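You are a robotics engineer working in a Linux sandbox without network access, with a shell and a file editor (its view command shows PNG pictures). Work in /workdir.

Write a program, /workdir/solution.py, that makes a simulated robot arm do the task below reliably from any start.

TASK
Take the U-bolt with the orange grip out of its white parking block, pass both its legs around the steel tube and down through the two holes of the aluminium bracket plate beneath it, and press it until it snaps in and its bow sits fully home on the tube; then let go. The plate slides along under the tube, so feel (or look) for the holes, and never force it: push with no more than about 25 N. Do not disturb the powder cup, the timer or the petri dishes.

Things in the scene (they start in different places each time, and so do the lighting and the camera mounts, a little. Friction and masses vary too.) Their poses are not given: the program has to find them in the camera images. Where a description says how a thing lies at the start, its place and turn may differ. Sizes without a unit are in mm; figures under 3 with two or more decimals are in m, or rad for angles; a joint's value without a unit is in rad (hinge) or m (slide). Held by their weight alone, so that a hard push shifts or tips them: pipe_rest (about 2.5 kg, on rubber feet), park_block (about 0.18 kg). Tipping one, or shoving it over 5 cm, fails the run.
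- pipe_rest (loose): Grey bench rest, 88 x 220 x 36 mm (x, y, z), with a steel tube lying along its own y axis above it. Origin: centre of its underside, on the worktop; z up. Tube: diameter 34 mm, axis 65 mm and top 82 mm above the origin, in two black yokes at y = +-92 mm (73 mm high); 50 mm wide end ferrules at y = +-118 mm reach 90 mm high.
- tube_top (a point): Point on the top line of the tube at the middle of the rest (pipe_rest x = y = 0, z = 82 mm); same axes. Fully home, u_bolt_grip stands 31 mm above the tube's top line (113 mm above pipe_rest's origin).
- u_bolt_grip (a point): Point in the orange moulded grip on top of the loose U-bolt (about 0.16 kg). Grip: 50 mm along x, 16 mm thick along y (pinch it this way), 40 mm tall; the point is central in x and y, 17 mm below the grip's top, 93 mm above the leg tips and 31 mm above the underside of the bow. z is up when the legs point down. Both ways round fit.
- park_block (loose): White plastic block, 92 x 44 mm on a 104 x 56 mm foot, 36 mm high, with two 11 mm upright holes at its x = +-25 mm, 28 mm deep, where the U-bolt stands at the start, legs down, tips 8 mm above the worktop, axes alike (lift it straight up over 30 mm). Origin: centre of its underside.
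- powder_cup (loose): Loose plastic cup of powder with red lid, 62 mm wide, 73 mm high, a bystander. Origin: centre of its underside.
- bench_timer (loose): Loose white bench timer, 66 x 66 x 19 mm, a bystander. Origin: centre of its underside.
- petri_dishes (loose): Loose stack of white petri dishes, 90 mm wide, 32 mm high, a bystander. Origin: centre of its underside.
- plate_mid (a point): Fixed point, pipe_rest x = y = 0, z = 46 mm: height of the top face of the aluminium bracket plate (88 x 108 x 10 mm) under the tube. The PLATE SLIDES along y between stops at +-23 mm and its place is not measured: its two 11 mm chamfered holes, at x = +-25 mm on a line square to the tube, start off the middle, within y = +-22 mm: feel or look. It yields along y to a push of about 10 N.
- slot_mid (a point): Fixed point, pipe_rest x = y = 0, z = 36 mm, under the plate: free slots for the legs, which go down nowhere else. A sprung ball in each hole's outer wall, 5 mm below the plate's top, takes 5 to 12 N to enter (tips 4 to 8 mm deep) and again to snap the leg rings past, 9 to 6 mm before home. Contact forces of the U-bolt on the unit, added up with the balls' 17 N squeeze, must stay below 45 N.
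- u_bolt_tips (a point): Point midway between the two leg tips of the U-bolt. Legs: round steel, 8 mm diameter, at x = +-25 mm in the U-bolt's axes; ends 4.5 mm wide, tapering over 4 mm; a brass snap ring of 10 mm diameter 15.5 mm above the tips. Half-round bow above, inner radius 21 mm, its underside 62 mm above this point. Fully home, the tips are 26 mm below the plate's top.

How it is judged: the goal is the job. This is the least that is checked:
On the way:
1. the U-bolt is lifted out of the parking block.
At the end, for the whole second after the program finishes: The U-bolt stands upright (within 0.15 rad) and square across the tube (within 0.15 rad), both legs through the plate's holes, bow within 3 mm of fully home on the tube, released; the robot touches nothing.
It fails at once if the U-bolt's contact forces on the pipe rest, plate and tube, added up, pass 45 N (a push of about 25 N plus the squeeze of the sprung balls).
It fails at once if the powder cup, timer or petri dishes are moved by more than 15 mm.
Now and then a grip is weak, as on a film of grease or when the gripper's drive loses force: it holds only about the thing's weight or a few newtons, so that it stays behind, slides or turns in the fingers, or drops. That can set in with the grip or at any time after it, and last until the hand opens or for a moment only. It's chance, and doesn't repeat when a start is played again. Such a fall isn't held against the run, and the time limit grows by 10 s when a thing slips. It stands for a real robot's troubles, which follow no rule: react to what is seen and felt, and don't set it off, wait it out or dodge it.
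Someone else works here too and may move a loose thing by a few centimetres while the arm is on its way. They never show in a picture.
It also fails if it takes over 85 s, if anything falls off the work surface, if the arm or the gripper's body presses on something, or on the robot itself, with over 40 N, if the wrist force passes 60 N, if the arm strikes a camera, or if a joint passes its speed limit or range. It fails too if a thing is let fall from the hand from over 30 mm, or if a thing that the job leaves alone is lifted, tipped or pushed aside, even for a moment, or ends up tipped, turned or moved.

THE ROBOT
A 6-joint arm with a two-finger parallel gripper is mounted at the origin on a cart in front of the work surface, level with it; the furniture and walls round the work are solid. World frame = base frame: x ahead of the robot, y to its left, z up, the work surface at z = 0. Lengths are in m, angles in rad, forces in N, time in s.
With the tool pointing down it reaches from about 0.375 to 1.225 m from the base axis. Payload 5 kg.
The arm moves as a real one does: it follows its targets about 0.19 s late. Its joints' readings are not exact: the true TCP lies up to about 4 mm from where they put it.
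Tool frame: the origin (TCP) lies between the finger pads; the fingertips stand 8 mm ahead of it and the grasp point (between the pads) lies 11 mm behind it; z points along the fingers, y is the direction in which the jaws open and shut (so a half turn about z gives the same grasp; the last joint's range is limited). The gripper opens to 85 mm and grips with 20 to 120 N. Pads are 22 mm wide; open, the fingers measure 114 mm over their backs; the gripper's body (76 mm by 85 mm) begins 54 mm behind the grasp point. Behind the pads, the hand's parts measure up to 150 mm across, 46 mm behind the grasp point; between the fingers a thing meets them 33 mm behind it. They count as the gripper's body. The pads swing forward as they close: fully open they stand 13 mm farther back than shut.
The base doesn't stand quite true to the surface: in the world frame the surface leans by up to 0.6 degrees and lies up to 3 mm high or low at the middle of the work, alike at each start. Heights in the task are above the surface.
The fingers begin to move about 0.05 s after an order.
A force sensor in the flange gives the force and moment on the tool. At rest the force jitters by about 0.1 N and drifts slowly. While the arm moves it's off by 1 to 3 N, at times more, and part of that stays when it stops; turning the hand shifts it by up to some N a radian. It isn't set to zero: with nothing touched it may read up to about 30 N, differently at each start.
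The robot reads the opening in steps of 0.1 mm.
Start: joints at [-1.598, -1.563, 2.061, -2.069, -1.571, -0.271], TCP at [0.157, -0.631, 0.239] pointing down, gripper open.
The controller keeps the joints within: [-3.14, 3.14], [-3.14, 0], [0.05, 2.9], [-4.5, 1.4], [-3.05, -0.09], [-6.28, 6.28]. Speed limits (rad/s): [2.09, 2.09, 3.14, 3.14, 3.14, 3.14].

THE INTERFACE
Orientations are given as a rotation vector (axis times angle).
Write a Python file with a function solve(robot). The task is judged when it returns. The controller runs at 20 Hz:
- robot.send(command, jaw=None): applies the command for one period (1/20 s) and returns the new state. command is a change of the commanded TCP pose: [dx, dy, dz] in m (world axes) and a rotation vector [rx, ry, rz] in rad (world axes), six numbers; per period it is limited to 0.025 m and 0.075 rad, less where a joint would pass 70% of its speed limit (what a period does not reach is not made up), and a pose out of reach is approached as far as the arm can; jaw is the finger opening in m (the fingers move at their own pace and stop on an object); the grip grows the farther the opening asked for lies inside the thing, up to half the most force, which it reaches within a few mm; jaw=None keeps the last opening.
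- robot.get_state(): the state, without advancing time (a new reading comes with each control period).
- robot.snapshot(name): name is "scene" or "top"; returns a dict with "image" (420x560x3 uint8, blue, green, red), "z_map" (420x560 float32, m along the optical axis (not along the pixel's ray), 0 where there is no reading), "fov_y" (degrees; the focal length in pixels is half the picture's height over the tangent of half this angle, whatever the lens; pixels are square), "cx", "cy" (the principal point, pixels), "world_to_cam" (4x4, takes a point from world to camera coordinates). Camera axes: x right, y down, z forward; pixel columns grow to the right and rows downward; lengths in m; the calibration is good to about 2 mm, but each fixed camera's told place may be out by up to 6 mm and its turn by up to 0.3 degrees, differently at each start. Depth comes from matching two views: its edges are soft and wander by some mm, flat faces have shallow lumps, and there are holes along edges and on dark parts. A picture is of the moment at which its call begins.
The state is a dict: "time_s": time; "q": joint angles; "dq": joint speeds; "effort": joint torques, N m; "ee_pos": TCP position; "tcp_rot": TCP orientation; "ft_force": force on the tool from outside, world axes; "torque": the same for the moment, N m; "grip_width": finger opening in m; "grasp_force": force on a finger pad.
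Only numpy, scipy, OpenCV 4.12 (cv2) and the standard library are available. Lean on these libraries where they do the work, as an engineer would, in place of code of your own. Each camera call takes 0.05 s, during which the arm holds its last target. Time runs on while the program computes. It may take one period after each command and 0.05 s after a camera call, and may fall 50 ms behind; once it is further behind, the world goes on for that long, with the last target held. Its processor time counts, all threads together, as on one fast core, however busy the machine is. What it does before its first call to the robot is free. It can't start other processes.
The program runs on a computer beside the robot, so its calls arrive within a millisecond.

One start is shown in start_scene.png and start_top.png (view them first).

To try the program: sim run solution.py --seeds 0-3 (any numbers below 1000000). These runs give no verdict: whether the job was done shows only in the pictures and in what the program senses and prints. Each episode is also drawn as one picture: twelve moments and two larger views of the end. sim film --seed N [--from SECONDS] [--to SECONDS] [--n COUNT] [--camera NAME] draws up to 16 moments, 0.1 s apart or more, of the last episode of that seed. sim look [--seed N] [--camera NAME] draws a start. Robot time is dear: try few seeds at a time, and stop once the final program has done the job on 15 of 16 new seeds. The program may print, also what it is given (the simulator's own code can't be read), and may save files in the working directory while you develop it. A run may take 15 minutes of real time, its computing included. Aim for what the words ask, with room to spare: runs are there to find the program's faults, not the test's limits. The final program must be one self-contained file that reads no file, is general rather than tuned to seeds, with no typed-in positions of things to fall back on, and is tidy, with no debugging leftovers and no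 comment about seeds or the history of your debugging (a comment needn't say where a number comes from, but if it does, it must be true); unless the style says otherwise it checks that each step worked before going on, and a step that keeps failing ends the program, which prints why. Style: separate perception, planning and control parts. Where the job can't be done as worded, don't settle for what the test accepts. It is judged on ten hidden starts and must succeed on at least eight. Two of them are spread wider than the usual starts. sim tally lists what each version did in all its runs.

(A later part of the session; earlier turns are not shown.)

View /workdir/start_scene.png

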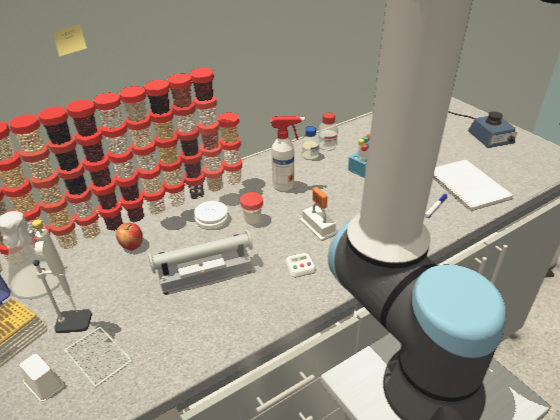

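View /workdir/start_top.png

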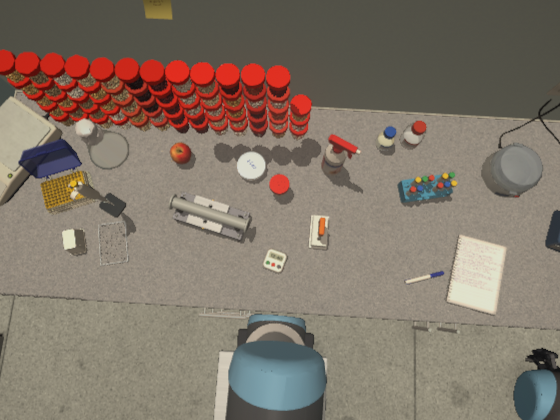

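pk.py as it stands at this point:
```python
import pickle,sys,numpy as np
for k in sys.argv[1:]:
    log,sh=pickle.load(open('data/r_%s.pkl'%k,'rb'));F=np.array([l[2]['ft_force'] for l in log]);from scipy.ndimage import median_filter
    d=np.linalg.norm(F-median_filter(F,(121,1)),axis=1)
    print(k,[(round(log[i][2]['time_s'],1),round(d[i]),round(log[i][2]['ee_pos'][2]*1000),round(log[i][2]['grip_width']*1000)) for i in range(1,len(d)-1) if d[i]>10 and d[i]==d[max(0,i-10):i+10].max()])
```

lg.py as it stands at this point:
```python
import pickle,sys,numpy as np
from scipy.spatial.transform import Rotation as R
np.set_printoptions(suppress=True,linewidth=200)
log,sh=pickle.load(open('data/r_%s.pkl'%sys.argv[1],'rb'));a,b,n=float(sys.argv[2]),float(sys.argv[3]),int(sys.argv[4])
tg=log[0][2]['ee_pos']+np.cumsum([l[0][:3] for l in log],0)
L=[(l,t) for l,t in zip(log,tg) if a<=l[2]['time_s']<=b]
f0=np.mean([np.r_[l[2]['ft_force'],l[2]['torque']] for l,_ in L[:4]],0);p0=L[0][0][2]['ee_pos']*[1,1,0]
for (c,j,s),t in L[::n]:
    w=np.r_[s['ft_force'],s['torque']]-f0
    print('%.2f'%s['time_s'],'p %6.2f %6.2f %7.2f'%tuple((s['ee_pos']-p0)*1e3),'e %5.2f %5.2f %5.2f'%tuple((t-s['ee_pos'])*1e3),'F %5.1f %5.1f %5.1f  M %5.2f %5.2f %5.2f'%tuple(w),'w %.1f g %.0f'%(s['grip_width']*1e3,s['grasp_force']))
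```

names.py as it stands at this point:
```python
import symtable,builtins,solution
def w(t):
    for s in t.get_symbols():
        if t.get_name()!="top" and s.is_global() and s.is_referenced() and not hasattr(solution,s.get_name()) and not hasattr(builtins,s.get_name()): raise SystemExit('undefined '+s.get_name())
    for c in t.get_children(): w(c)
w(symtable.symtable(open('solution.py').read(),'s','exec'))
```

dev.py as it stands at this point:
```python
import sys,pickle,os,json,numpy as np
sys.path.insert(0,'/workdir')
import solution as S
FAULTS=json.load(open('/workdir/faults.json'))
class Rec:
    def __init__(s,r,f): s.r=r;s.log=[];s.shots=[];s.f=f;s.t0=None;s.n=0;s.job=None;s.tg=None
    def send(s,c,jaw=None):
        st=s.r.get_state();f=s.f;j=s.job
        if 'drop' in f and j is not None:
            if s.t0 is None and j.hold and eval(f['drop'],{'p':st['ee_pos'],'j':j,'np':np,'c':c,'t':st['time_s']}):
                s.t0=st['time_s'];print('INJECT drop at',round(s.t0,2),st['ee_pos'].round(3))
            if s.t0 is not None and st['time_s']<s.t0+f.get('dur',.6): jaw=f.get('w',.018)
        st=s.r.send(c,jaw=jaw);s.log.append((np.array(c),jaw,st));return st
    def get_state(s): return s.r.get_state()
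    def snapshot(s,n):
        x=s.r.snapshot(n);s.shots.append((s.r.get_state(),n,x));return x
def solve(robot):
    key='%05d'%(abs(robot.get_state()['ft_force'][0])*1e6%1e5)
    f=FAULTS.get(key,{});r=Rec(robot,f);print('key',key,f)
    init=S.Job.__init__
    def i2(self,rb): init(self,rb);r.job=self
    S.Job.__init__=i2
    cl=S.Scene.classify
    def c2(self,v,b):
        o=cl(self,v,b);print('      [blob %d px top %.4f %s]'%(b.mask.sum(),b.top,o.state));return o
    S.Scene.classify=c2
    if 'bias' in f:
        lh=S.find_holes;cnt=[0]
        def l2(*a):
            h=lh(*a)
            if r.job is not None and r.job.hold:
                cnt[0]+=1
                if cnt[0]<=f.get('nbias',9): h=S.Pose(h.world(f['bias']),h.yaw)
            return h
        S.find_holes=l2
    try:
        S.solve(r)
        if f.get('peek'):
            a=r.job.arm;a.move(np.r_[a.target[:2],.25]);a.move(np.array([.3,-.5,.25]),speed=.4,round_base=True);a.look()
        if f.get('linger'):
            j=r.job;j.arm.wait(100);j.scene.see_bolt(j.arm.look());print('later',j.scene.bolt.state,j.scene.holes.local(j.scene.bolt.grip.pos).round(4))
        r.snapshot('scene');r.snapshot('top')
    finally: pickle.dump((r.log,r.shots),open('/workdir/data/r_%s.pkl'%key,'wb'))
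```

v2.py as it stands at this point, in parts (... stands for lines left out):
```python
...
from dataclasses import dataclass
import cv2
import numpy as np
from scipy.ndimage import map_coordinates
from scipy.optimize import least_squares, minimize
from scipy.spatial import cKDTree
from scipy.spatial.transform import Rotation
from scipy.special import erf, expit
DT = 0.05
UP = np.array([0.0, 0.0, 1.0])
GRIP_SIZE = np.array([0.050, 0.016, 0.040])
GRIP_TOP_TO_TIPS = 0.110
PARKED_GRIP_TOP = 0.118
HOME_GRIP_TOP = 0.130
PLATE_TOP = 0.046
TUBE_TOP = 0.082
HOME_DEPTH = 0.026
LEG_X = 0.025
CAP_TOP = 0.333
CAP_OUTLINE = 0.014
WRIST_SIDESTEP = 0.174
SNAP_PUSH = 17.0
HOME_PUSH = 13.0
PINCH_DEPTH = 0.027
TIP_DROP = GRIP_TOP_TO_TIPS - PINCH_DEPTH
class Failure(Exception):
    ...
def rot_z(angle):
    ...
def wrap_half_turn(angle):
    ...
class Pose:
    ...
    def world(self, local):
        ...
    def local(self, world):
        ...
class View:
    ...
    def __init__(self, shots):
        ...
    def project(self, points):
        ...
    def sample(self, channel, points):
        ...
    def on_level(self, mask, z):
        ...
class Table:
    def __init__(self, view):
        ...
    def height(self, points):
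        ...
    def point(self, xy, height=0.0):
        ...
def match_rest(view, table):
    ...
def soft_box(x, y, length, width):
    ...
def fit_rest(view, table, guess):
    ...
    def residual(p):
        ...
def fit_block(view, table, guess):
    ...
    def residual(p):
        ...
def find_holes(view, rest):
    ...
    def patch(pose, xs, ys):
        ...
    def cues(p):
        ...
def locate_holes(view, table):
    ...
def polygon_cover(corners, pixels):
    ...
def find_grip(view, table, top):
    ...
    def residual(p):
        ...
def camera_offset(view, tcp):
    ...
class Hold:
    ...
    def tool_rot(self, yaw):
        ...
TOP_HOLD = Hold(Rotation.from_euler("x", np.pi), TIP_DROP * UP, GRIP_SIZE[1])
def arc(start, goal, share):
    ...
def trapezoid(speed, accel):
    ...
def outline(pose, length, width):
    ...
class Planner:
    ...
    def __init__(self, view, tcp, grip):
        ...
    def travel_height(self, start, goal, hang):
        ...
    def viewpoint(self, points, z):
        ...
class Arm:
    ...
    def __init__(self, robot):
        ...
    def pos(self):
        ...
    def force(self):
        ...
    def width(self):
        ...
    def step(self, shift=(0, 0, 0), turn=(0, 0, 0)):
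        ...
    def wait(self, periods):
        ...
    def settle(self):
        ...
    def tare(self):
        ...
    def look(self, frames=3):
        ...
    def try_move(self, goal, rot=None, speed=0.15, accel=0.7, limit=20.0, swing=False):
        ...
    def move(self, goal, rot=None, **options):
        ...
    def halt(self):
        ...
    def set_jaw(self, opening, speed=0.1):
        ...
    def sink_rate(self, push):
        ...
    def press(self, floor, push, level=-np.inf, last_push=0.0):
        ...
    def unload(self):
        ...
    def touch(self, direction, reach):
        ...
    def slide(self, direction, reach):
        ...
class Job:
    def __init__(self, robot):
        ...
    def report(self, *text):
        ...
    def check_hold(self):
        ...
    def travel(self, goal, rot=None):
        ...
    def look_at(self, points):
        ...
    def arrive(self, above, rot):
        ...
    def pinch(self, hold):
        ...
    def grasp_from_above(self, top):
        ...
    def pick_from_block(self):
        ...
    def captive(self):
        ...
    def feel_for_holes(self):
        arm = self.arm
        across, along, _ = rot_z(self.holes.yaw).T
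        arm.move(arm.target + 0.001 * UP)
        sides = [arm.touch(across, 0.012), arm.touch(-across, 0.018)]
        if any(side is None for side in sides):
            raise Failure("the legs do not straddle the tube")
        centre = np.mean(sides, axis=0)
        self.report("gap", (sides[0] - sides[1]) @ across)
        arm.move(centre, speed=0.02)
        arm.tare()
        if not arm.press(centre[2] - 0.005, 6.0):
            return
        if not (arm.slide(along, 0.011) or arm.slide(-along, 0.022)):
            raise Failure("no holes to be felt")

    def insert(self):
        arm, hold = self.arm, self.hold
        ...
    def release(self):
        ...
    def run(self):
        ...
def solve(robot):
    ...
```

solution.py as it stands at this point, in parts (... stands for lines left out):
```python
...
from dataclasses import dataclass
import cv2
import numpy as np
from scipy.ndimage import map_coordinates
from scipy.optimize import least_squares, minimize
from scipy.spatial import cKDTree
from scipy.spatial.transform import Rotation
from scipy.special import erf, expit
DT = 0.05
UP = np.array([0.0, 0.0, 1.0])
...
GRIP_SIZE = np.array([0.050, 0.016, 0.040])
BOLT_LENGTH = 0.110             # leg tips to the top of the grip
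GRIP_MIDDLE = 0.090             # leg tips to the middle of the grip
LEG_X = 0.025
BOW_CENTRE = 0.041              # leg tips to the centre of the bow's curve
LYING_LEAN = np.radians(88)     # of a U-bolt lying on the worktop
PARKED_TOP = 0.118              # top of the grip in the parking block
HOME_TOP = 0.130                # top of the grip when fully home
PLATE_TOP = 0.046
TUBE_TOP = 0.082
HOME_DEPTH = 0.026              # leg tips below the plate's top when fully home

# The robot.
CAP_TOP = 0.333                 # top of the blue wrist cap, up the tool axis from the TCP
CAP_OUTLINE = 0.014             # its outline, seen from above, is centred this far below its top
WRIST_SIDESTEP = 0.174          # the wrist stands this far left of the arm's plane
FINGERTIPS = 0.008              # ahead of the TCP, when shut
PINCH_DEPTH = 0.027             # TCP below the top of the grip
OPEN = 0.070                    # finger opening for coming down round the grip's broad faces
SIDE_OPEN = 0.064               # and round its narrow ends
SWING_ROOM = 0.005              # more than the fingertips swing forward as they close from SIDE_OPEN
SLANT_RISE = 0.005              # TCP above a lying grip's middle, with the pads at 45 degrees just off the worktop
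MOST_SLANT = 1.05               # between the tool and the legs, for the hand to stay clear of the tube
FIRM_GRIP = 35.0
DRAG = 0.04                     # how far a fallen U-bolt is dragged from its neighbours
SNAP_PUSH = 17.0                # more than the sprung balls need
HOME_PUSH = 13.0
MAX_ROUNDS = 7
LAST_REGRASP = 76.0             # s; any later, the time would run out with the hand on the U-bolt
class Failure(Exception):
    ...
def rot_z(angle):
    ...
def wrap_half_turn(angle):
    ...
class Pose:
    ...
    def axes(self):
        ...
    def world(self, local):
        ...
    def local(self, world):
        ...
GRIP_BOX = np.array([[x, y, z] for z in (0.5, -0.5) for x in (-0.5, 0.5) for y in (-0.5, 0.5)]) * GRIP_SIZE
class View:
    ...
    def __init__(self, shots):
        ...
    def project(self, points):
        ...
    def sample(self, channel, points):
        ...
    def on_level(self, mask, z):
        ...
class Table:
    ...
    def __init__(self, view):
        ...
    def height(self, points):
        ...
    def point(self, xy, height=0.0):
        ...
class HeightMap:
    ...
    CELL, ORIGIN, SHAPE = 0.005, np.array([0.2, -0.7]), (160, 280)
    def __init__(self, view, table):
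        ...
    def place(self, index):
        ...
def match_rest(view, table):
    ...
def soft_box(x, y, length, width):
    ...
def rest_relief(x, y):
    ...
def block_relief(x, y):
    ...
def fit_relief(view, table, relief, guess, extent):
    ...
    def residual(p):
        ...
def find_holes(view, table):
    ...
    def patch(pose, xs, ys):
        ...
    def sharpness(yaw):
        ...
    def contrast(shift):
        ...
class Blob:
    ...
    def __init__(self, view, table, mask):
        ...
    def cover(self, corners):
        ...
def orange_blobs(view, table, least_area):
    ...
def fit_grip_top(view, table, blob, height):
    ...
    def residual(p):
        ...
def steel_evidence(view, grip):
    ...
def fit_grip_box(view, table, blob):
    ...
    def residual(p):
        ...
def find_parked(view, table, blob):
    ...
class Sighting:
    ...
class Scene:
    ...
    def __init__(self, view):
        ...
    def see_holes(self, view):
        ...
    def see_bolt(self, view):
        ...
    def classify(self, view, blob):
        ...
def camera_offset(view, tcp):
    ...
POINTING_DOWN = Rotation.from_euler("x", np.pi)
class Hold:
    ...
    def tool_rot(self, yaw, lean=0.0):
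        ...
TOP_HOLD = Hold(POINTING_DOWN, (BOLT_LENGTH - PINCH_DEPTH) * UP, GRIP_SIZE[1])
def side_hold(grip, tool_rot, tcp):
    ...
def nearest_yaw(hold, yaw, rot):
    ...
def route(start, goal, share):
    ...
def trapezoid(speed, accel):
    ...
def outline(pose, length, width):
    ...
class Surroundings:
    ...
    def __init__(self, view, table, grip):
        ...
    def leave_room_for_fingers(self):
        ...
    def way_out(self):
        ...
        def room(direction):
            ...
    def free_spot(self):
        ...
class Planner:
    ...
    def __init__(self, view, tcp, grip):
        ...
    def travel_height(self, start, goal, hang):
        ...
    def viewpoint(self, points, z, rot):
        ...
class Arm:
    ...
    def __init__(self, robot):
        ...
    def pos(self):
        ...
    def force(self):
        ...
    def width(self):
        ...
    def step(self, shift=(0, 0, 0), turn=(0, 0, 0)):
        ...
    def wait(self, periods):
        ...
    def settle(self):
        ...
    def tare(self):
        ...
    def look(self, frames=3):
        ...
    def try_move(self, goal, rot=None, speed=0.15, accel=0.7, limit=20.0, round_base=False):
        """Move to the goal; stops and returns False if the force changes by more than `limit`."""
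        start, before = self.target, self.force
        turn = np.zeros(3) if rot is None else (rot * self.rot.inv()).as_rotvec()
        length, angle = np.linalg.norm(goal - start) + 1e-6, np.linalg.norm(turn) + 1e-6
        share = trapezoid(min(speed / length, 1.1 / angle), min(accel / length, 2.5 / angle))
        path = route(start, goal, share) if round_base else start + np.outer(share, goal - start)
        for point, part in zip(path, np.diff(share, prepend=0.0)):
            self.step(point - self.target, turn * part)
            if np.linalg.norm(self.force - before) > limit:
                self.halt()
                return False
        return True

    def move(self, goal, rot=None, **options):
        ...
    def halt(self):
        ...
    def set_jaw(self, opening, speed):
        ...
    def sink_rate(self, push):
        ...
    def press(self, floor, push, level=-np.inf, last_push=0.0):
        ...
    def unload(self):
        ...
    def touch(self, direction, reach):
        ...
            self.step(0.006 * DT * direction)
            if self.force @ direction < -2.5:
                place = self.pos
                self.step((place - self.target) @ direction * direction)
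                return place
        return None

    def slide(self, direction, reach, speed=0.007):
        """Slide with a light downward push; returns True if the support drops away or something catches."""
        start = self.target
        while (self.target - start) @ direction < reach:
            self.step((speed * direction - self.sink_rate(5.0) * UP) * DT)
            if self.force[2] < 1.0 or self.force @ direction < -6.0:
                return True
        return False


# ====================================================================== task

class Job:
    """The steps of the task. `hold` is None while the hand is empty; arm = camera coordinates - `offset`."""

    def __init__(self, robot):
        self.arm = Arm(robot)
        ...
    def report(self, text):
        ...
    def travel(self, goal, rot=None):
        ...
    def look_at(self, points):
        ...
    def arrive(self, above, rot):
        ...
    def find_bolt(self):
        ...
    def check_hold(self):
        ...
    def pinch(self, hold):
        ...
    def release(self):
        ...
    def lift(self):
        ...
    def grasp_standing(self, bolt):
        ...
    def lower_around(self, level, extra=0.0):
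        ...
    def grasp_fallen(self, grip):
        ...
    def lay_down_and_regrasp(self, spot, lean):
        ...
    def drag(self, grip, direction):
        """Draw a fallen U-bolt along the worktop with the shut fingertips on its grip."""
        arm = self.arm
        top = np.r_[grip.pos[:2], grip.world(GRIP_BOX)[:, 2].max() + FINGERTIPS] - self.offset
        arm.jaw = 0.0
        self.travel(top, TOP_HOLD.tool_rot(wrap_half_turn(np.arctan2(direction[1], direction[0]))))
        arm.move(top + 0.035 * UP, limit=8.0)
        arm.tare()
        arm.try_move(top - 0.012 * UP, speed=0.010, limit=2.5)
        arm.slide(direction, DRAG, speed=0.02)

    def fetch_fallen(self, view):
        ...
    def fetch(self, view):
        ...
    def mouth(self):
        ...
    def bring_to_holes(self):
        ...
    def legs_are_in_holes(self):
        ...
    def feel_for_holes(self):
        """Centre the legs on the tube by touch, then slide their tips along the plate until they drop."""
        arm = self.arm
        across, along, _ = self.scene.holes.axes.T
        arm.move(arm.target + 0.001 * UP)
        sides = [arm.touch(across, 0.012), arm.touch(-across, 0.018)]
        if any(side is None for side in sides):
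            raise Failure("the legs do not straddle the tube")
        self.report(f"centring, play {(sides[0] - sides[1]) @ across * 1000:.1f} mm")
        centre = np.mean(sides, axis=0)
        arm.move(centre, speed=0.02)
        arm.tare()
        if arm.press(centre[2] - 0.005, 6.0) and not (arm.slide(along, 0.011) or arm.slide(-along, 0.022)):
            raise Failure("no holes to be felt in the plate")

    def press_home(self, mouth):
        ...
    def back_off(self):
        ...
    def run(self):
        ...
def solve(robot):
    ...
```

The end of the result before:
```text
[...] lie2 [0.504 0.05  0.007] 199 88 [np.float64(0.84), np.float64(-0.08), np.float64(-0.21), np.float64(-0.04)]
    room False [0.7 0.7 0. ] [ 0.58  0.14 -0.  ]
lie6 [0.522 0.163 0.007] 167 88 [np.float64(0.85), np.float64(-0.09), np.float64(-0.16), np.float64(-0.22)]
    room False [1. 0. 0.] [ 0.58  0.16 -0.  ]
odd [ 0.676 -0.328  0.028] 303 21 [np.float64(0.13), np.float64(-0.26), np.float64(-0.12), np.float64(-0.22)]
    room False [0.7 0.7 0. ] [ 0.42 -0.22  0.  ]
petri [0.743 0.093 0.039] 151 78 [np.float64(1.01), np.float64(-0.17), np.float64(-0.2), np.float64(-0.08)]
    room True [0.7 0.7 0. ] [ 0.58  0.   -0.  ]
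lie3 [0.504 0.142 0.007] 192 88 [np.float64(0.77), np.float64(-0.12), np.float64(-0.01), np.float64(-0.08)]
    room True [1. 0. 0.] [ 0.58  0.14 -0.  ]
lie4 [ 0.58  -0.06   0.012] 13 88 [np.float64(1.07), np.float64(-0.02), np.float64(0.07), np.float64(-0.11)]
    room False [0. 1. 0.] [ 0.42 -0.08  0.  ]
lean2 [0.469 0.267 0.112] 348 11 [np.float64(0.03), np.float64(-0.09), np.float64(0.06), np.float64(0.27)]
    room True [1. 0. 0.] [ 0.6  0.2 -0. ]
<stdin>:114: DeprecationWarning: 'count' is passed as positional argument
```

```bash
cd /workdir; sed -i "s/^    if 'bias' in f:/    if 'pinch' in f: S.PINCH_DEPTH=f['pinch']\n&/" dev.py; cat > faults.json <<'E'
{"55152":{"drop":"p[1]>0.0"},
 "78435":{"drop":"p[1]<-0.2 and p[2]>0.15"},
 "34049":{"pinch":0.012},
 "58362":{"bias":[0.012,-0.02,0],"nbias":1}}
E
sim run dev.py --seeds 0,2,4,7 | grep -v drawn;python3 pk.py 78435 34049 58362 55152
```

```text
seed 0: stopped at 85.00 s: out of time (85.0 s, 2.6 s of it while the program computed)
  peaks (forces smoothed over 0.04 s; joint_speed as a share of its limit): {'wrist_N': 19.71, 'joint_speed': 0.47}
  printed:
    key 78435 {'drop': 'p[1]<-0.2 and p[2]>0.15'}
          [blob 105 px top 0.1162 parked]
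      5.9 s  the U-bolt is parked at [0.556 0.153 0.12 ]
    INJECT drop at 15.28 [ 0.574 -0.209  0.207]
     17.6 s  failed: the U-bolt is not between the fingers
          [blob 78 px top 0.0466 fallen]
     19.4 s  the U-bolt is fallen at [ 0.731 -0.31   0.037]
     29.4 s  failed: the U-bolt is not between the fingers
          [blob 193 px top 0.0205 fallen]
     33.2 s  the U-bolt is fallen at [ 0.735 -0.297  0.01 ]
     41.1 s  failed: no room to pinch the U-bolt; dragged it aside
          [blob 192 px top 0.0211 fallen]
     44.6 s  the U-bolt is fallen at [ 0.736 -0.298  0.01 ]
     78.6 s  the holes are at [ 0.579 -0.258  0.048]
seed 2: ran (37.04 s, 1.44 s of it while the program computed)
  peaks (forces smoothed over 0.04 s; joint_speed as a share of its limit): {'wrist_N': 16.88, 'joint_speed': 0.43}; upsets: ['pipe_rest was moved 19 mm at 16.0 s']
  printed:
    key 34049 {'pinch': 0.012}
          [blob 140 px top 0.1178 parked]
      6.1 s  the U-bolt is parked at [0.659 0.277 0.122]
     18.1 s  the holes are at [ 0.606 -0.231  0.049]
     30.5 s  pressed 10.7 mm deep with 17.9 N
          [blob 97 px top 0.1314 home]
     34.9 s  the U-bolt is home at [ 0.606 -0.225  0.134]
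     34.9 s  done; it leans 0.07 rad
seed 4: ran (65.68 s, 1.63 s of it while the program computed)
  peaks (forces smoothed over 0.04 s; joint_speed as a share of its limit): {'wrist_N': 18.45, 'joint_speed': 0.46}
  printed:
    key 58362 {'bias': [0.012, -0.02, 0], 'nbias': 1}
          [blob 120 px top 0.1174 parked]
      6.3 s  the U-bolt is parked at [0.588 0.308 0.11 ]
     18.1 s  the holes are at [ 0.536 -0.11   0.038]
     30.1 s  pressed 0.4 mm deep with 18.0 N
     32.3 s  missed the holes; feeling for them
     34.6 s  centring, play 8.8 mm
     41.4 s  failed: no holes to be felt in the plate
     45.0 s  the holes are at [ 0.531 -0.087  0.038]
     59.4 s  pressed 25.9 mm deep with 14.7 N
          [blob 93 px top 0.1307 home]
     63.6 s  the U-bolt is home at [ 0.529 -0.09   0.123]
     63.6 s  done; it leans 0.04 rad
seed 7: ran (75.62 s, 1.42 s of it while the program computed)
  peaks (forces smoothed over 0.04 s; joint_speed as a share of its limit): {'wrist_N': 30.46, 'joint_speed': 0.44}
  printed:
    key 55152 {'drop': 'p[1]>0.0'}
          [blob 131 px top 0.1154 parked]
      5.0 s  the U-bolt is parked at [ 0.571 -0.26   0.116]
    INJECT drop at 13.86 [0.517 0.01  0.207]
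     15.0 s  failed: the U-bolt is not between the fingers
          [blob 206 px top 0.0185 fallen]
     18.0 s  the U-bolt is fallen at [0.518 0.163 0.007]
     25.3 s  failed: no room to pinch the U-bolt; dragged it aside
          [blob 208 px top 0.0189 fallen]
     28.3 s  the U-bolt is fallen at [0.519 0.162 0.007]
     35.1 s  failed: no room to pinch the U-bolt; dragged it aside
          [blob 206 px top 0.0183 fallen]
     38.0 s  the U-bolt is fallen at [0.52  0.162 0.007]
     44.8 s  failed: no room to pinch the U-bolt; dragged it aside
          [blob 206 px top 0.0186 fallen]
     47.7 s  the U-bolt is fallen at [0.52  0.162 0.007]
     54.5 s  failed: no room to pinch the U-bolt; dragged it aside
          [blob 207 px top 0.0192 fallen]
     57.5 s  the U-bolt is fallen at [0.521 0.162 0.007]
     64.3 s  failed: no room to pinch the U-bolt; dragged it aside
          [blob 208 px top 0.0187 fallen]
     67.2 s  the U-bolt is fallen at [0.522 0.162 0.007]
     74.0 s  failed: no room to pinch the U-bolt; dragged it aside
    Stopped: out of tries or time before the U-bolt was seen to be home
4 run
78435 [(40.9, 20, 26, 0), (66.2, 22, 9, 49), (70.6, 13, 9, 64)]
34049 [(30.4, 17, 118, 15)]
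58362 [(30.0, 19, 128, 15), (59.3, 14, 102, 15)]
55152 [(25.3, 35, 25, 0), (35.0, 34, 25, 0), (44.7, 34, 25, 0), (54.5, 34, 25, 0), (64.2, 34, 25, 0), (74.0, 34, 25, 0)]
```

```bash
cd /workdir; python3 lg.py 55152 24.8 26 1; python3 lg.py 78435 44.6 79 14 | cut -c1-30,52-140
```

```text
24.82 p   0.00   0.00   29.45 e  0.00  0.00 -1.77 F  -0.2   0.0   0.1  M  0.00  0.01 -0.00 w 0.0 g 0
24.87 p  -0.01   0.01   28.95 e  0.01 -0.00 -1.75 F  -0.1  -0.0  -0.2  M -0.00  0.01  0.01 w 0.0 g 0
24.92 p   0.00   0.01   28.47 e -0.00 -0.01 -1.77 F   0.3  -0.1   0.0  M -0.00 -0.01 -0.00 w 0.0 g 0
24.97 p  -0.01   0.00   27.97 e  0.01  0.00 -1.76 F  -0.0   0.1   0.1  M  0.01 -0.01 -0.00 w 0.0 g 0
25.02 p   0.01  -0.00   27.48 e -0.01  0.01 -1.77 F   0.1  -0.4   0.2  M -0.01 -0.01 -0.01 w 0.0 g 0
25.07 p   0.01   0.01   26.99 e -0.01 -0.01 -1.77 F  -0.3   0.1   0.6  M  0.17 -0.00 -0.01 w 0.0 g 0
25.12 p   0.05   0.03   26.53 e -0.05 -0.02 -1.81 F  -0.1   0.4   0.7  M  0.16 -0.02  0.00 w 0.0 g 0
25.17 p   0.06   0.02   26.04 e -0.06 -0.02 -1.81 F  -0.2   0.7   0.7  M  0.19 -0.03 -0.00 w 0.0 g 0
25.22 p   0.11   0.03   25.59 e -0.11 -0.03 -1.86 F  -6.9   0.3  18.6  M  0.15  1.98  0.00 w 0.0 g 9
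25.27 p   0.45   0.02   25.46 e -0.33  0.02  0.13 F -11.5   0.1  32.2  M -0.01  3.27 -0.03 w 0.0 g 16
25.32 p   0.73   0.02   25.53 e  0.31 -0.36  0.48 F  -9.5  -0.1  27.2  M -0.06  2.76 -0.03 w 0.0 g 14
25.37 p   0.75  -0.04   25.63 e  0.29 -0.30  1.23 F  -5.4   0.6  15.0  M  0.16  1.50 -0.02 w 0.0 g 7
25.42 p   0.74  -0.10   25.78 e  0.30 -0.23  3.66 F   0.4   0.6   0.5  M  0.16 -0.12  0.00 w 0.0 g 0
25.47 p   0.71  -0.21   26.26 e  0.03  0.12 -0.48 F  -0.2  -0.3   0.2  M -0.05  0.04  0.00 w 0.0 g 0
25.52 p   0.84  -0.23   26.81 e -0.10  0.14 -0.16 F  -0.3   0.2   1.0  M -0.03  0.03  0.01 w 0.0 g 0
25.57 p   0.87  -0.18   26.82 e -0.13  0.09  2.43 F  -0.2   0.1   0.6  M -0.01 -0.03  0.02 w 0.0 g 0
25.62 p   0.74  -0.15   27.02 e -0.00  0.05  6.56 F  -0.5  -0.4  -0.0  M -0.03  0.01  0.02 w 0.0 g 0
25.67 p   0.64  -0.12   28.08 e  0.10  0.03 11.58 F  -0.3   0.0  -0.7  M  0.01  0.01  0.00 w 0.0 g 0
25.72 p   0.58  -0.12   30.35 e  0.16  0.03 16.74 F  -0.2   0.0  -1.4  M  0.00  0.01  0.00 w 0.0 g 0
25.77 p   0.55  -0.12   34.02 e  0.19  0.03 20.50 F  -0.7   0.1  -1.3  M  0.01  0.02  0.00 w 0.0 g 0
25.82 p   0.61  -0.13   38.97 e  0.13  0.03 22.98 F  -0.1   0.4  -1.5  M  0.01  0.00  0.01 w 0.0 g 0
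25.87 p   0.72  -0.12   44.89 e  0.02  0.02 24.49 F  -0.2   0.4  -1.5  M  0.00  0.01  0.00 w 0.0 g 0
25.92 p   0.81  -0.12   51.39 e -0.06  0.03 25.42 F  -0.4   0.5  -1.2  M  0.01  0.02  0.01 w 0.0 g 0
25.97 p   0.90  -0.10   58.30 e -0.16  0.01 25.95 F  -0.4   0.0  -1.0  M -0.01  0.01  0.01 w 0.0 g 0
45.65 p   0.00   0.00  170.01    0.1   0.1   0.1  M  0.01  0.01 -0.01 w 0.0 g 0
46.35 p   0.36  -0.15  227.50   -0.5  -0.3   0.2  M  0.01  0.05  0.01 w 64.0 g 0
47.05 p 128.00   1.47  233.39   -2.3  -0.9   0.4  M -0.09  0.03 -0.02 w 64.0 g 0
47.75 p 239.04   4.86  224.60 F  -3.1  -0.1   0.9  M -0.15  0.06 -0.04 w 64.0 g 0
48.45 p 239.76   4.91  127.84 F  -2.5  -0.2   0.1  M -0.14  0.05 -0.05 w 64.0 g 0
49.15 p 239.53   5.05   50.79   -3.5  -0.6   0.9  M -0.13  0.08 -0.04 w 64.0 g 0
49.85 p 239.58   5.01   36.48   -2.9  -0.8   0.5  M -0.17  0.04 -0.03 w 64.0 g 0
50.55 p 239.55   5.03   23.36   -3.2  -0.4  -0.0  M -0.15  0.06 -0.05 w 64.0 g 0
51.25 p 239.57   5.00   20.24   -2.9  -0.6   0.4  M -0.14  0.05 -0.04 w 64.0 g 0
51.95 p 239.58   5.01   13.47   -3.1  -1.0   0.2  M -0.17  0.05 -0.07 w 64.0 g 0
52.65 p 239.56   5.01    6.82   -2.6  -0.8   0.2  M -0.17  0.05 -0.05 w 64.0 g 0
53.35 p 239.58   5.01    4.10   -2.6  -0.4   0.5  M -0.16  0.04 -0.05 w 64.0 g 0
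54.05 p 239.65   4.98    8.61   -2.9  -0.8   0.5  M -0.16  0.05 -0.06 w 64.0 g 0
54.75 p 239.74   4.94    9.26   -4.6   0.5   6.0  M  0.24  0.61 -0.05 w 48.6 g 62
55.45 p 239.45   5.09   22.10   -2.9  -0.6  -1.6  M -0.18  0.01 -0.05 w 48.6 g 62
56.15 p 239.57   5.03   57.61   -3.2  -1.1  -1.9  M -0.20  0.03 -0.05 w 48.6 g 62
56.85 p 239.62   4.98  119.75   -2.9  -1.4  -2.0  M -0.20  0.02 -0.05 w 48.6 g 62
57.55 p 239.65   4.95  222.53   -3.0  -1.0  -1.6  M -0.18  0.01 -0.05 w 48.6 g 62
58.25 p 239.70   4.94  325.29   -3.4   0.0  -1.5  M -0.18  0.03 -0.05 w 48.6 g 62
58.95 p 207.65  53.65  350.93 F  -3.5  -2.1  -2.0  M -0.28 -0.04 -0.08 w 48.6 g 62
59.65 p 113.22 197.00  351.14 F  -5.8  -4.4  -1.5  M -0.38 -0.09 -0.16 w 48.6 g 62
60.35 p  17.81 341.62  351.04 F  -3.9  -8.5  -1.6  M -0.42 -0.26 -0.20 w 48.6 g 62
61.05 p -68.45 471.52  350.89   -3.5 -10.4  -1.6  M -0.24 -0.33 -0.21 w 48.6 g 62
61.75 p -75.91 482.70  288.94 F  -2.4 -11.0  -1.3  M -0.36 -0.41 -0.21 w 48.6 g 62
62.45 p -75.88 482.71  184.66 F  -1.8 -10.3  -1.1  M -0.35 -0.43 -0.21 w 48.6 g 62
63.15 p -76.08 482.69   82.80 F  -2.9 -10.9  -2.1  M -0.36 -0.42 -0.21 w 48.6 g 62
63.85 p -76.19 482.71   42.04 F  -2.4 -10.7  -1.9  M -0.36 -0.43 -0.22 w 48.6 g 62
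64.55 p -76.27 482.69   19.81   -2.8 -11.3  -0.7  M -0.37 -0.41 -0.21 w 48.6 g 62
65.25 p -76.24 482.70   16.04   -2.7 -11.3  -1.5  M -0.36 -0.41 -0.21 w 48.6 g 62
65.95 p -76.24 482.72   10.55   -2.6 -11.4  -1.5  M -0.36 -0.42 -0.21 w 48.6 g 62
66.65 p -76.19 482.71   10.46   -2.6 -11.1   0.4  M -0.40 -0.43 -0.20 w 61.4 g 0
67.35 p -76.16 482.64   21.84   -2.8 -11.6   0.8  M -0.43 -0.42 -0.20 w 64.0 g 0
68.05 p -77.15 481.68   18.72   -2.9 -10.1   3.1  M  1.19 -0.38 -0.13 w 64.0 g 0
68.75 p -76.09 482.63   18.12   -2.7 -10.1   4.3  M  1.62 -0.33 -0.11 w 64.0 g 0
69.45 p -76.11 482.62   12.48   -2.5  -9.8   4.3  M  1.63 -0.34 -0.11 w 64.0 g 0
70.15 p -76.10 482.62    9.95   -2.5  -9.8   4.0  M  1.63 -0.34 -0.10 w 64.0 g 0
70.85 p -76.12 482.57    9.19   -2.5 -10.0   4.0  M  1.66 -0.33 -0.09 w 64.0 g 0
71.55 p -76.07 482.61   13.75   -2.6  -9.8   3.9  M  1.64 -0.33 -0.10 w 53.8 g 0
72.25 p -76.14 482.58   14.56   -2.6  -9.7   1.8  M  2.14 -0.32 -0.10 w 48.6 g 62
72.95 p -76.13 482.61   50.18   -3.0  -9.9   1.7  M  2.09 -0.34 -0.09 w 48.6 g 62
73.65 p -76.19 482.57   82.29   -2.4  -9.7   2.3  M  2.13 -0.34 -0.09 w 48.6 g 62
74.35 p -75.91 482.70  181.67   -2.6 -10.0   1.7  M  2.09 -0.33 -0.12 w 48.6 g 62
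75.05 p -59.52 435.33  213.31 F  -3.5  -9.7   0.8  M  1.75 -0.36 -0.14 w 48.6 g 62
75.75 p  -2.04 274.68  212.77 F  -4.7 -10.1  -1.0  M -0.14 -0.19 -0.20 w 48.6 g 62
76.45 p  56.38 111.17  213.78 F  -3.4  -8.7  -4.1  M -2.14  0.24 -0.24 w 48.6 g 62
77.15 p  80.72  39.90  207.74   -3.8  -8.1  -5.7  M -2.93  0.53 -0.24 w 48.6 g 62
77.85 p  35.94   4.14  213.92  F  -3.2  -8.8  -5.4  M -2.86  0.49 -0.27 w 48.6 g 62
78.55 p -35.45 -51.15  214.04   -3.8  -8.1  -5.1  M -2.89  0.52 -0.24 w 48.6 g 62
```

```bash
cd /workdir; python3 - <<'E'
s=open('solution.py').read()
def rp(a,b):
    global s
    assert s.count(a)==1,(s.count(a),a)
    s=s.replace(a,b)
a=s.index('    def slide(self');b=s.index('# ====================================================================== task')
s=s[:a]+'''    def slide(self, direction, reach, speed, stop):
        """Slide with a light downward push; returns True if `stop(support, resistance)` ends it early."""
        start = self.target
        while (self.target - start) @ direction < reach:
            self.step((speed * direction - self.sink_rate(5.0) * UP) * DT)
            if stop(self.force[2], -self.force @ direction):
                return True
        return False


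'''+s[b:]
rp('''        arm.try_move(top - 0.012 * UP, speed=0.010, limit=2.5)
        arm.slide(direction, DRAG, speed=0.02)
''','''        arm.try_move(top + 0.003 * UP, speed=0.010, limit=2.5)
        if arm.press(top[2] - 0.012, 8.0):
            arm.slide(direction, DRAG, 0.02, lambda support, resistance: resistance > 15.0)
''')
rp("arm.move(top + 0.035 * UP, limit=8.0)","arm.move(top + 0.02 * UP, limit=8.0)")
rp('''        if arm.press(centre[2] - 0.005, 6.0) and not (arm.slide(along, 0.011) or arm.slide(-along, 0.022)):
            raise Failure("no holes to be felt in the plate")
''','''        if not arm.press(centre[2] - 0.005, 6.0):
            return
        for direction, reach in ((along, 0.011), (-along, 0.022)):
            if arm.slide(direction, reach, 0.007, lambda support, resistance: support < 1.0 or resistance > 6.0):
                return
        raise Failure("no holes to be felt in the plate")
''')
rp('''        for point, part in zip(path, np.diff(share, prepend=0.0)):
            self.step(point - self.target, turn * part)
            if np.linalg.norm(self.force - before) > limit:
''','''        for point, done, part in zip(path, share, np.diff(share, prepend=0.0)):
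            self.step(point - self.target, turn * part)
            if np.linalg.norm(self.force - before) > limit + FORCE_DRIFT * angle * done:
''')
rp("FINGERTIPS = 0.008 ","FORCE_DRIFT = 5.0               # of the force sensor, per rad that the hand turns\nFINGERTIPS = 0.008 ")
rp('''        self.report(f"centring, play {(sides[0] - sides[1]) @ across * 1000:.1f} mm")\n''','')
open('solution.py','w').write(s)
E
python3 names.py && echo '{"55152":{"drop":"p[1]>0.0"}}' > faults.json && sim run dev.py --seeds 7,20-26 | grep -v drawn;python3 pk.py 55152
```

```text
seed 7: stopped at 85.00 s: out of time (85.0 s, 1.12 s of it while the program computed)
  peaks (forces smoothed over 0.04 s; joint_speed as a share of its limit): {'wrist_N': 21.89, 'joint_speed': 0.47}
  printed:
    key 55152 {'drop': 'p[1]>0.0'}
          [blob 131 px top 0.1160 parked]
      5.0 s  the U-bolt is parked at [ 0.571 -0.26   0.116]
    INJECT drop at 13.87 [0.517 0.011 0.207]
     15.0 s  failed: the U-bolt is not between the fingers
          [blob 205 px top 0.0211 fallen]
     18.0 s  the U-bolt is fallen at [0.508 0.151 0.007]
     26.7 s  failed: no room to pinch the U-bolt; dragged it aside
          [blob 205 px top 0.0190 fallen]
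     30.3 s  the U-bolt is fallen at [0.548 0.151 0.007]
     58.8 s  the holes are at [0.46  0.294 0.045]
     68.8 s  pressed -4.0 mm deep with 15.3 N
     71.3 s  missed the holes; feeling for them
     84.4 s  pressed 21.7 mm deep with 18.6 N
seed 20: ran (39.4 s, 1.55 s of it while the program computed)
  peaks (forces smoothed over 0.04 s; joint_speed as a share of its limit): {'wrist_N': 13.08, 'joint_speed': 0.31}; upsets: ['pipe_rest was moved 26 mm at 14.3 s']
  printed:
    key 23866 {}
          [blob 70 px top 0.1203 parked]
      5.1 s  the U-bolt is parked at [ 0.521 -0.282  0.119]
     17.9 s  the holes are at [0.564 0.26  0.045]
     32.8 s  pressed 26.5 mm deep with 13.8 N
          [blob 115 px top 0.1305 home]
     37.1 s  the U-bolt is home at [0.564 0.256 0.129]
     37.1 s  done; it leans 0.06 rad
seed 21: ran (39.38 s, 1.38 s of it while the program computed)
  peaks (forces smoothed over 0.04 s; joint_speed as a share of its limit): {'wrist_N': 12.53, 'joint_speed': 0.43}
  printed:
    key 85667 {}
          [blob 100 px top 0.1167 parked]
      5.7 s  the U-bolt is parked at [0.623 0.249 0.126]
     18.4 s  the holes are at [ 0.555 -0.262  0.052]
     33.1 s  pressed 26.7 mm deep with 14.1 N
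          [blob 99 px top 0.1319 home]
     37.3 s  the U-bolt is home at [ 0.555 -0.259  0.138]
     37.3 s  done; it leans 0.03 rad
seed 22: ran (39.05 s, 1.45 s of it while the program computed)
  peaks (forces smoothed over 0.04 s; joint_speed as a share of its limit): {'wrist_N': 12.19, 'joint_speed': 0.3}
  printed:
    key 09203 {}
          [blob 100 px top 0.1178 parked]
      4.8 s  the U-bolt is parked at [ 0.526 -0.311  0.118]
     18.0 s  the holes are at [0.63  0.302 0.047]
     32.4 s  pressed 26.5 mm deep with 12.9 N
          [blob 122 px top 0.1290 home]
     36.8 s  the U-bolt is home at [0.629 0.302 0.131]
     36.8 s  done; it leans 0.02 rad
seed 23: ran (37.83 s, 1.38 s of it while the program computed)
  peaks (forces smoothed over 0.04 s; joint_speed as a share of its limit): {'wrist_N': 13.43, 'joint_speed': 0.43}; upsets: ['pipe_rest was moved 27 mm at 2.1 s']
  printed:
    key 14331 {}
          [blob 100 px top 0.1183 parked]
      5.9 s  the U-bolt is parked at [0.564 0.158 0.118]
     17.5 s  the holes are at [ 0.596 -0.12   0.046]
     31.5 s  pressed 25.6 mm deep with 14.4 N
          [blob 95 px top 0.1292 home]
     35.7 s  the U-bolt is home at [ 0.596 -0.119  0.13 ]
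     35.7 s  done; it leans 0.02 rad
seed 24: ran (39.03 s, 1.48 s of it while the program computed)
  peaks (forces smoothed over 0.04 s; joint_speed as a share of its limit): {'wrist_N': 13.06, 'joint_speed': 0.34}; upsets: ['pipe_rest was moved 35 mm at 14.4 s']
  printed:
    key 51387 {}
          [blob 107 px top 0.1179 parked]
      5.0 s  the U-bolt is parked at [ 0.565 -0.256  0.117]
     17.9 s  the holes are at [0.476 0.273 0.047]
     32.5 s  pressed 25.4 mm deep with 14.9 N
          [blob 126 px top 0.1310 home]
     36.8 s  the U-bolt is home at [0.476 0.276 0.132]
     36.8 s  done; it leans 0.02 rad
seed 25: ran (39.0 s, 1.5 s of it while the program computed)
  peaks (forces smoothed over 0.04 s; joint_speed as a share of its limit): {'wrist_N': 14.37, 'joint_speed': 0.46}
  printed:
    key 76584 {}
          [blob 85 px top 0.1172 parked]
      6.2 s  the U-bolt is parked at [0.543 0.251 0.114]
     18.8 s  the holes are at [ 0.421 -0.309  0.044]
     32.7 s  pressed 25.8 mm deep with 15.7 N
          [blob 108 px top 0.1327 home]
     36.8 s  the U-bolt is home at [ 0.421 -0.31   0.131]
     36.8 s  done; it leans 0.01 rad
seed 26: ran (37.89 s, 1.34 s of it while the program computed)
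  peaks (forces smoothed over 0.04 s; joint_speed as a share of its limit): {'wrist_N': 12.88, 'joint_speed': 0.43}
  printed:
    key 13404 {}
          [blob 89 px top 0.1168 parked]
      5.8 s  the U-bolt is parked at [0.546 0.109 0.118]
     17.1 s  the holes are at [ 0.592 -0.112  0.045]
     31.5 s  pressed 26.2 mm deep with 14.3 N
          [blob 90 px top 0.1315 home]
     35.8 s  the U-bolt is home at [ 0.591 -0.106  0.131]
     35.8 s  done; it leans 0.07 rad
8 run
55152 [(24.7, 14, 26, 0), (38.6, 23, 4, 64), (39.8, 10, 9, 49), (47.0, 12, 9, 49), (68.8, 16, 140, 49), (84.3, 18, 114, 49)]
```

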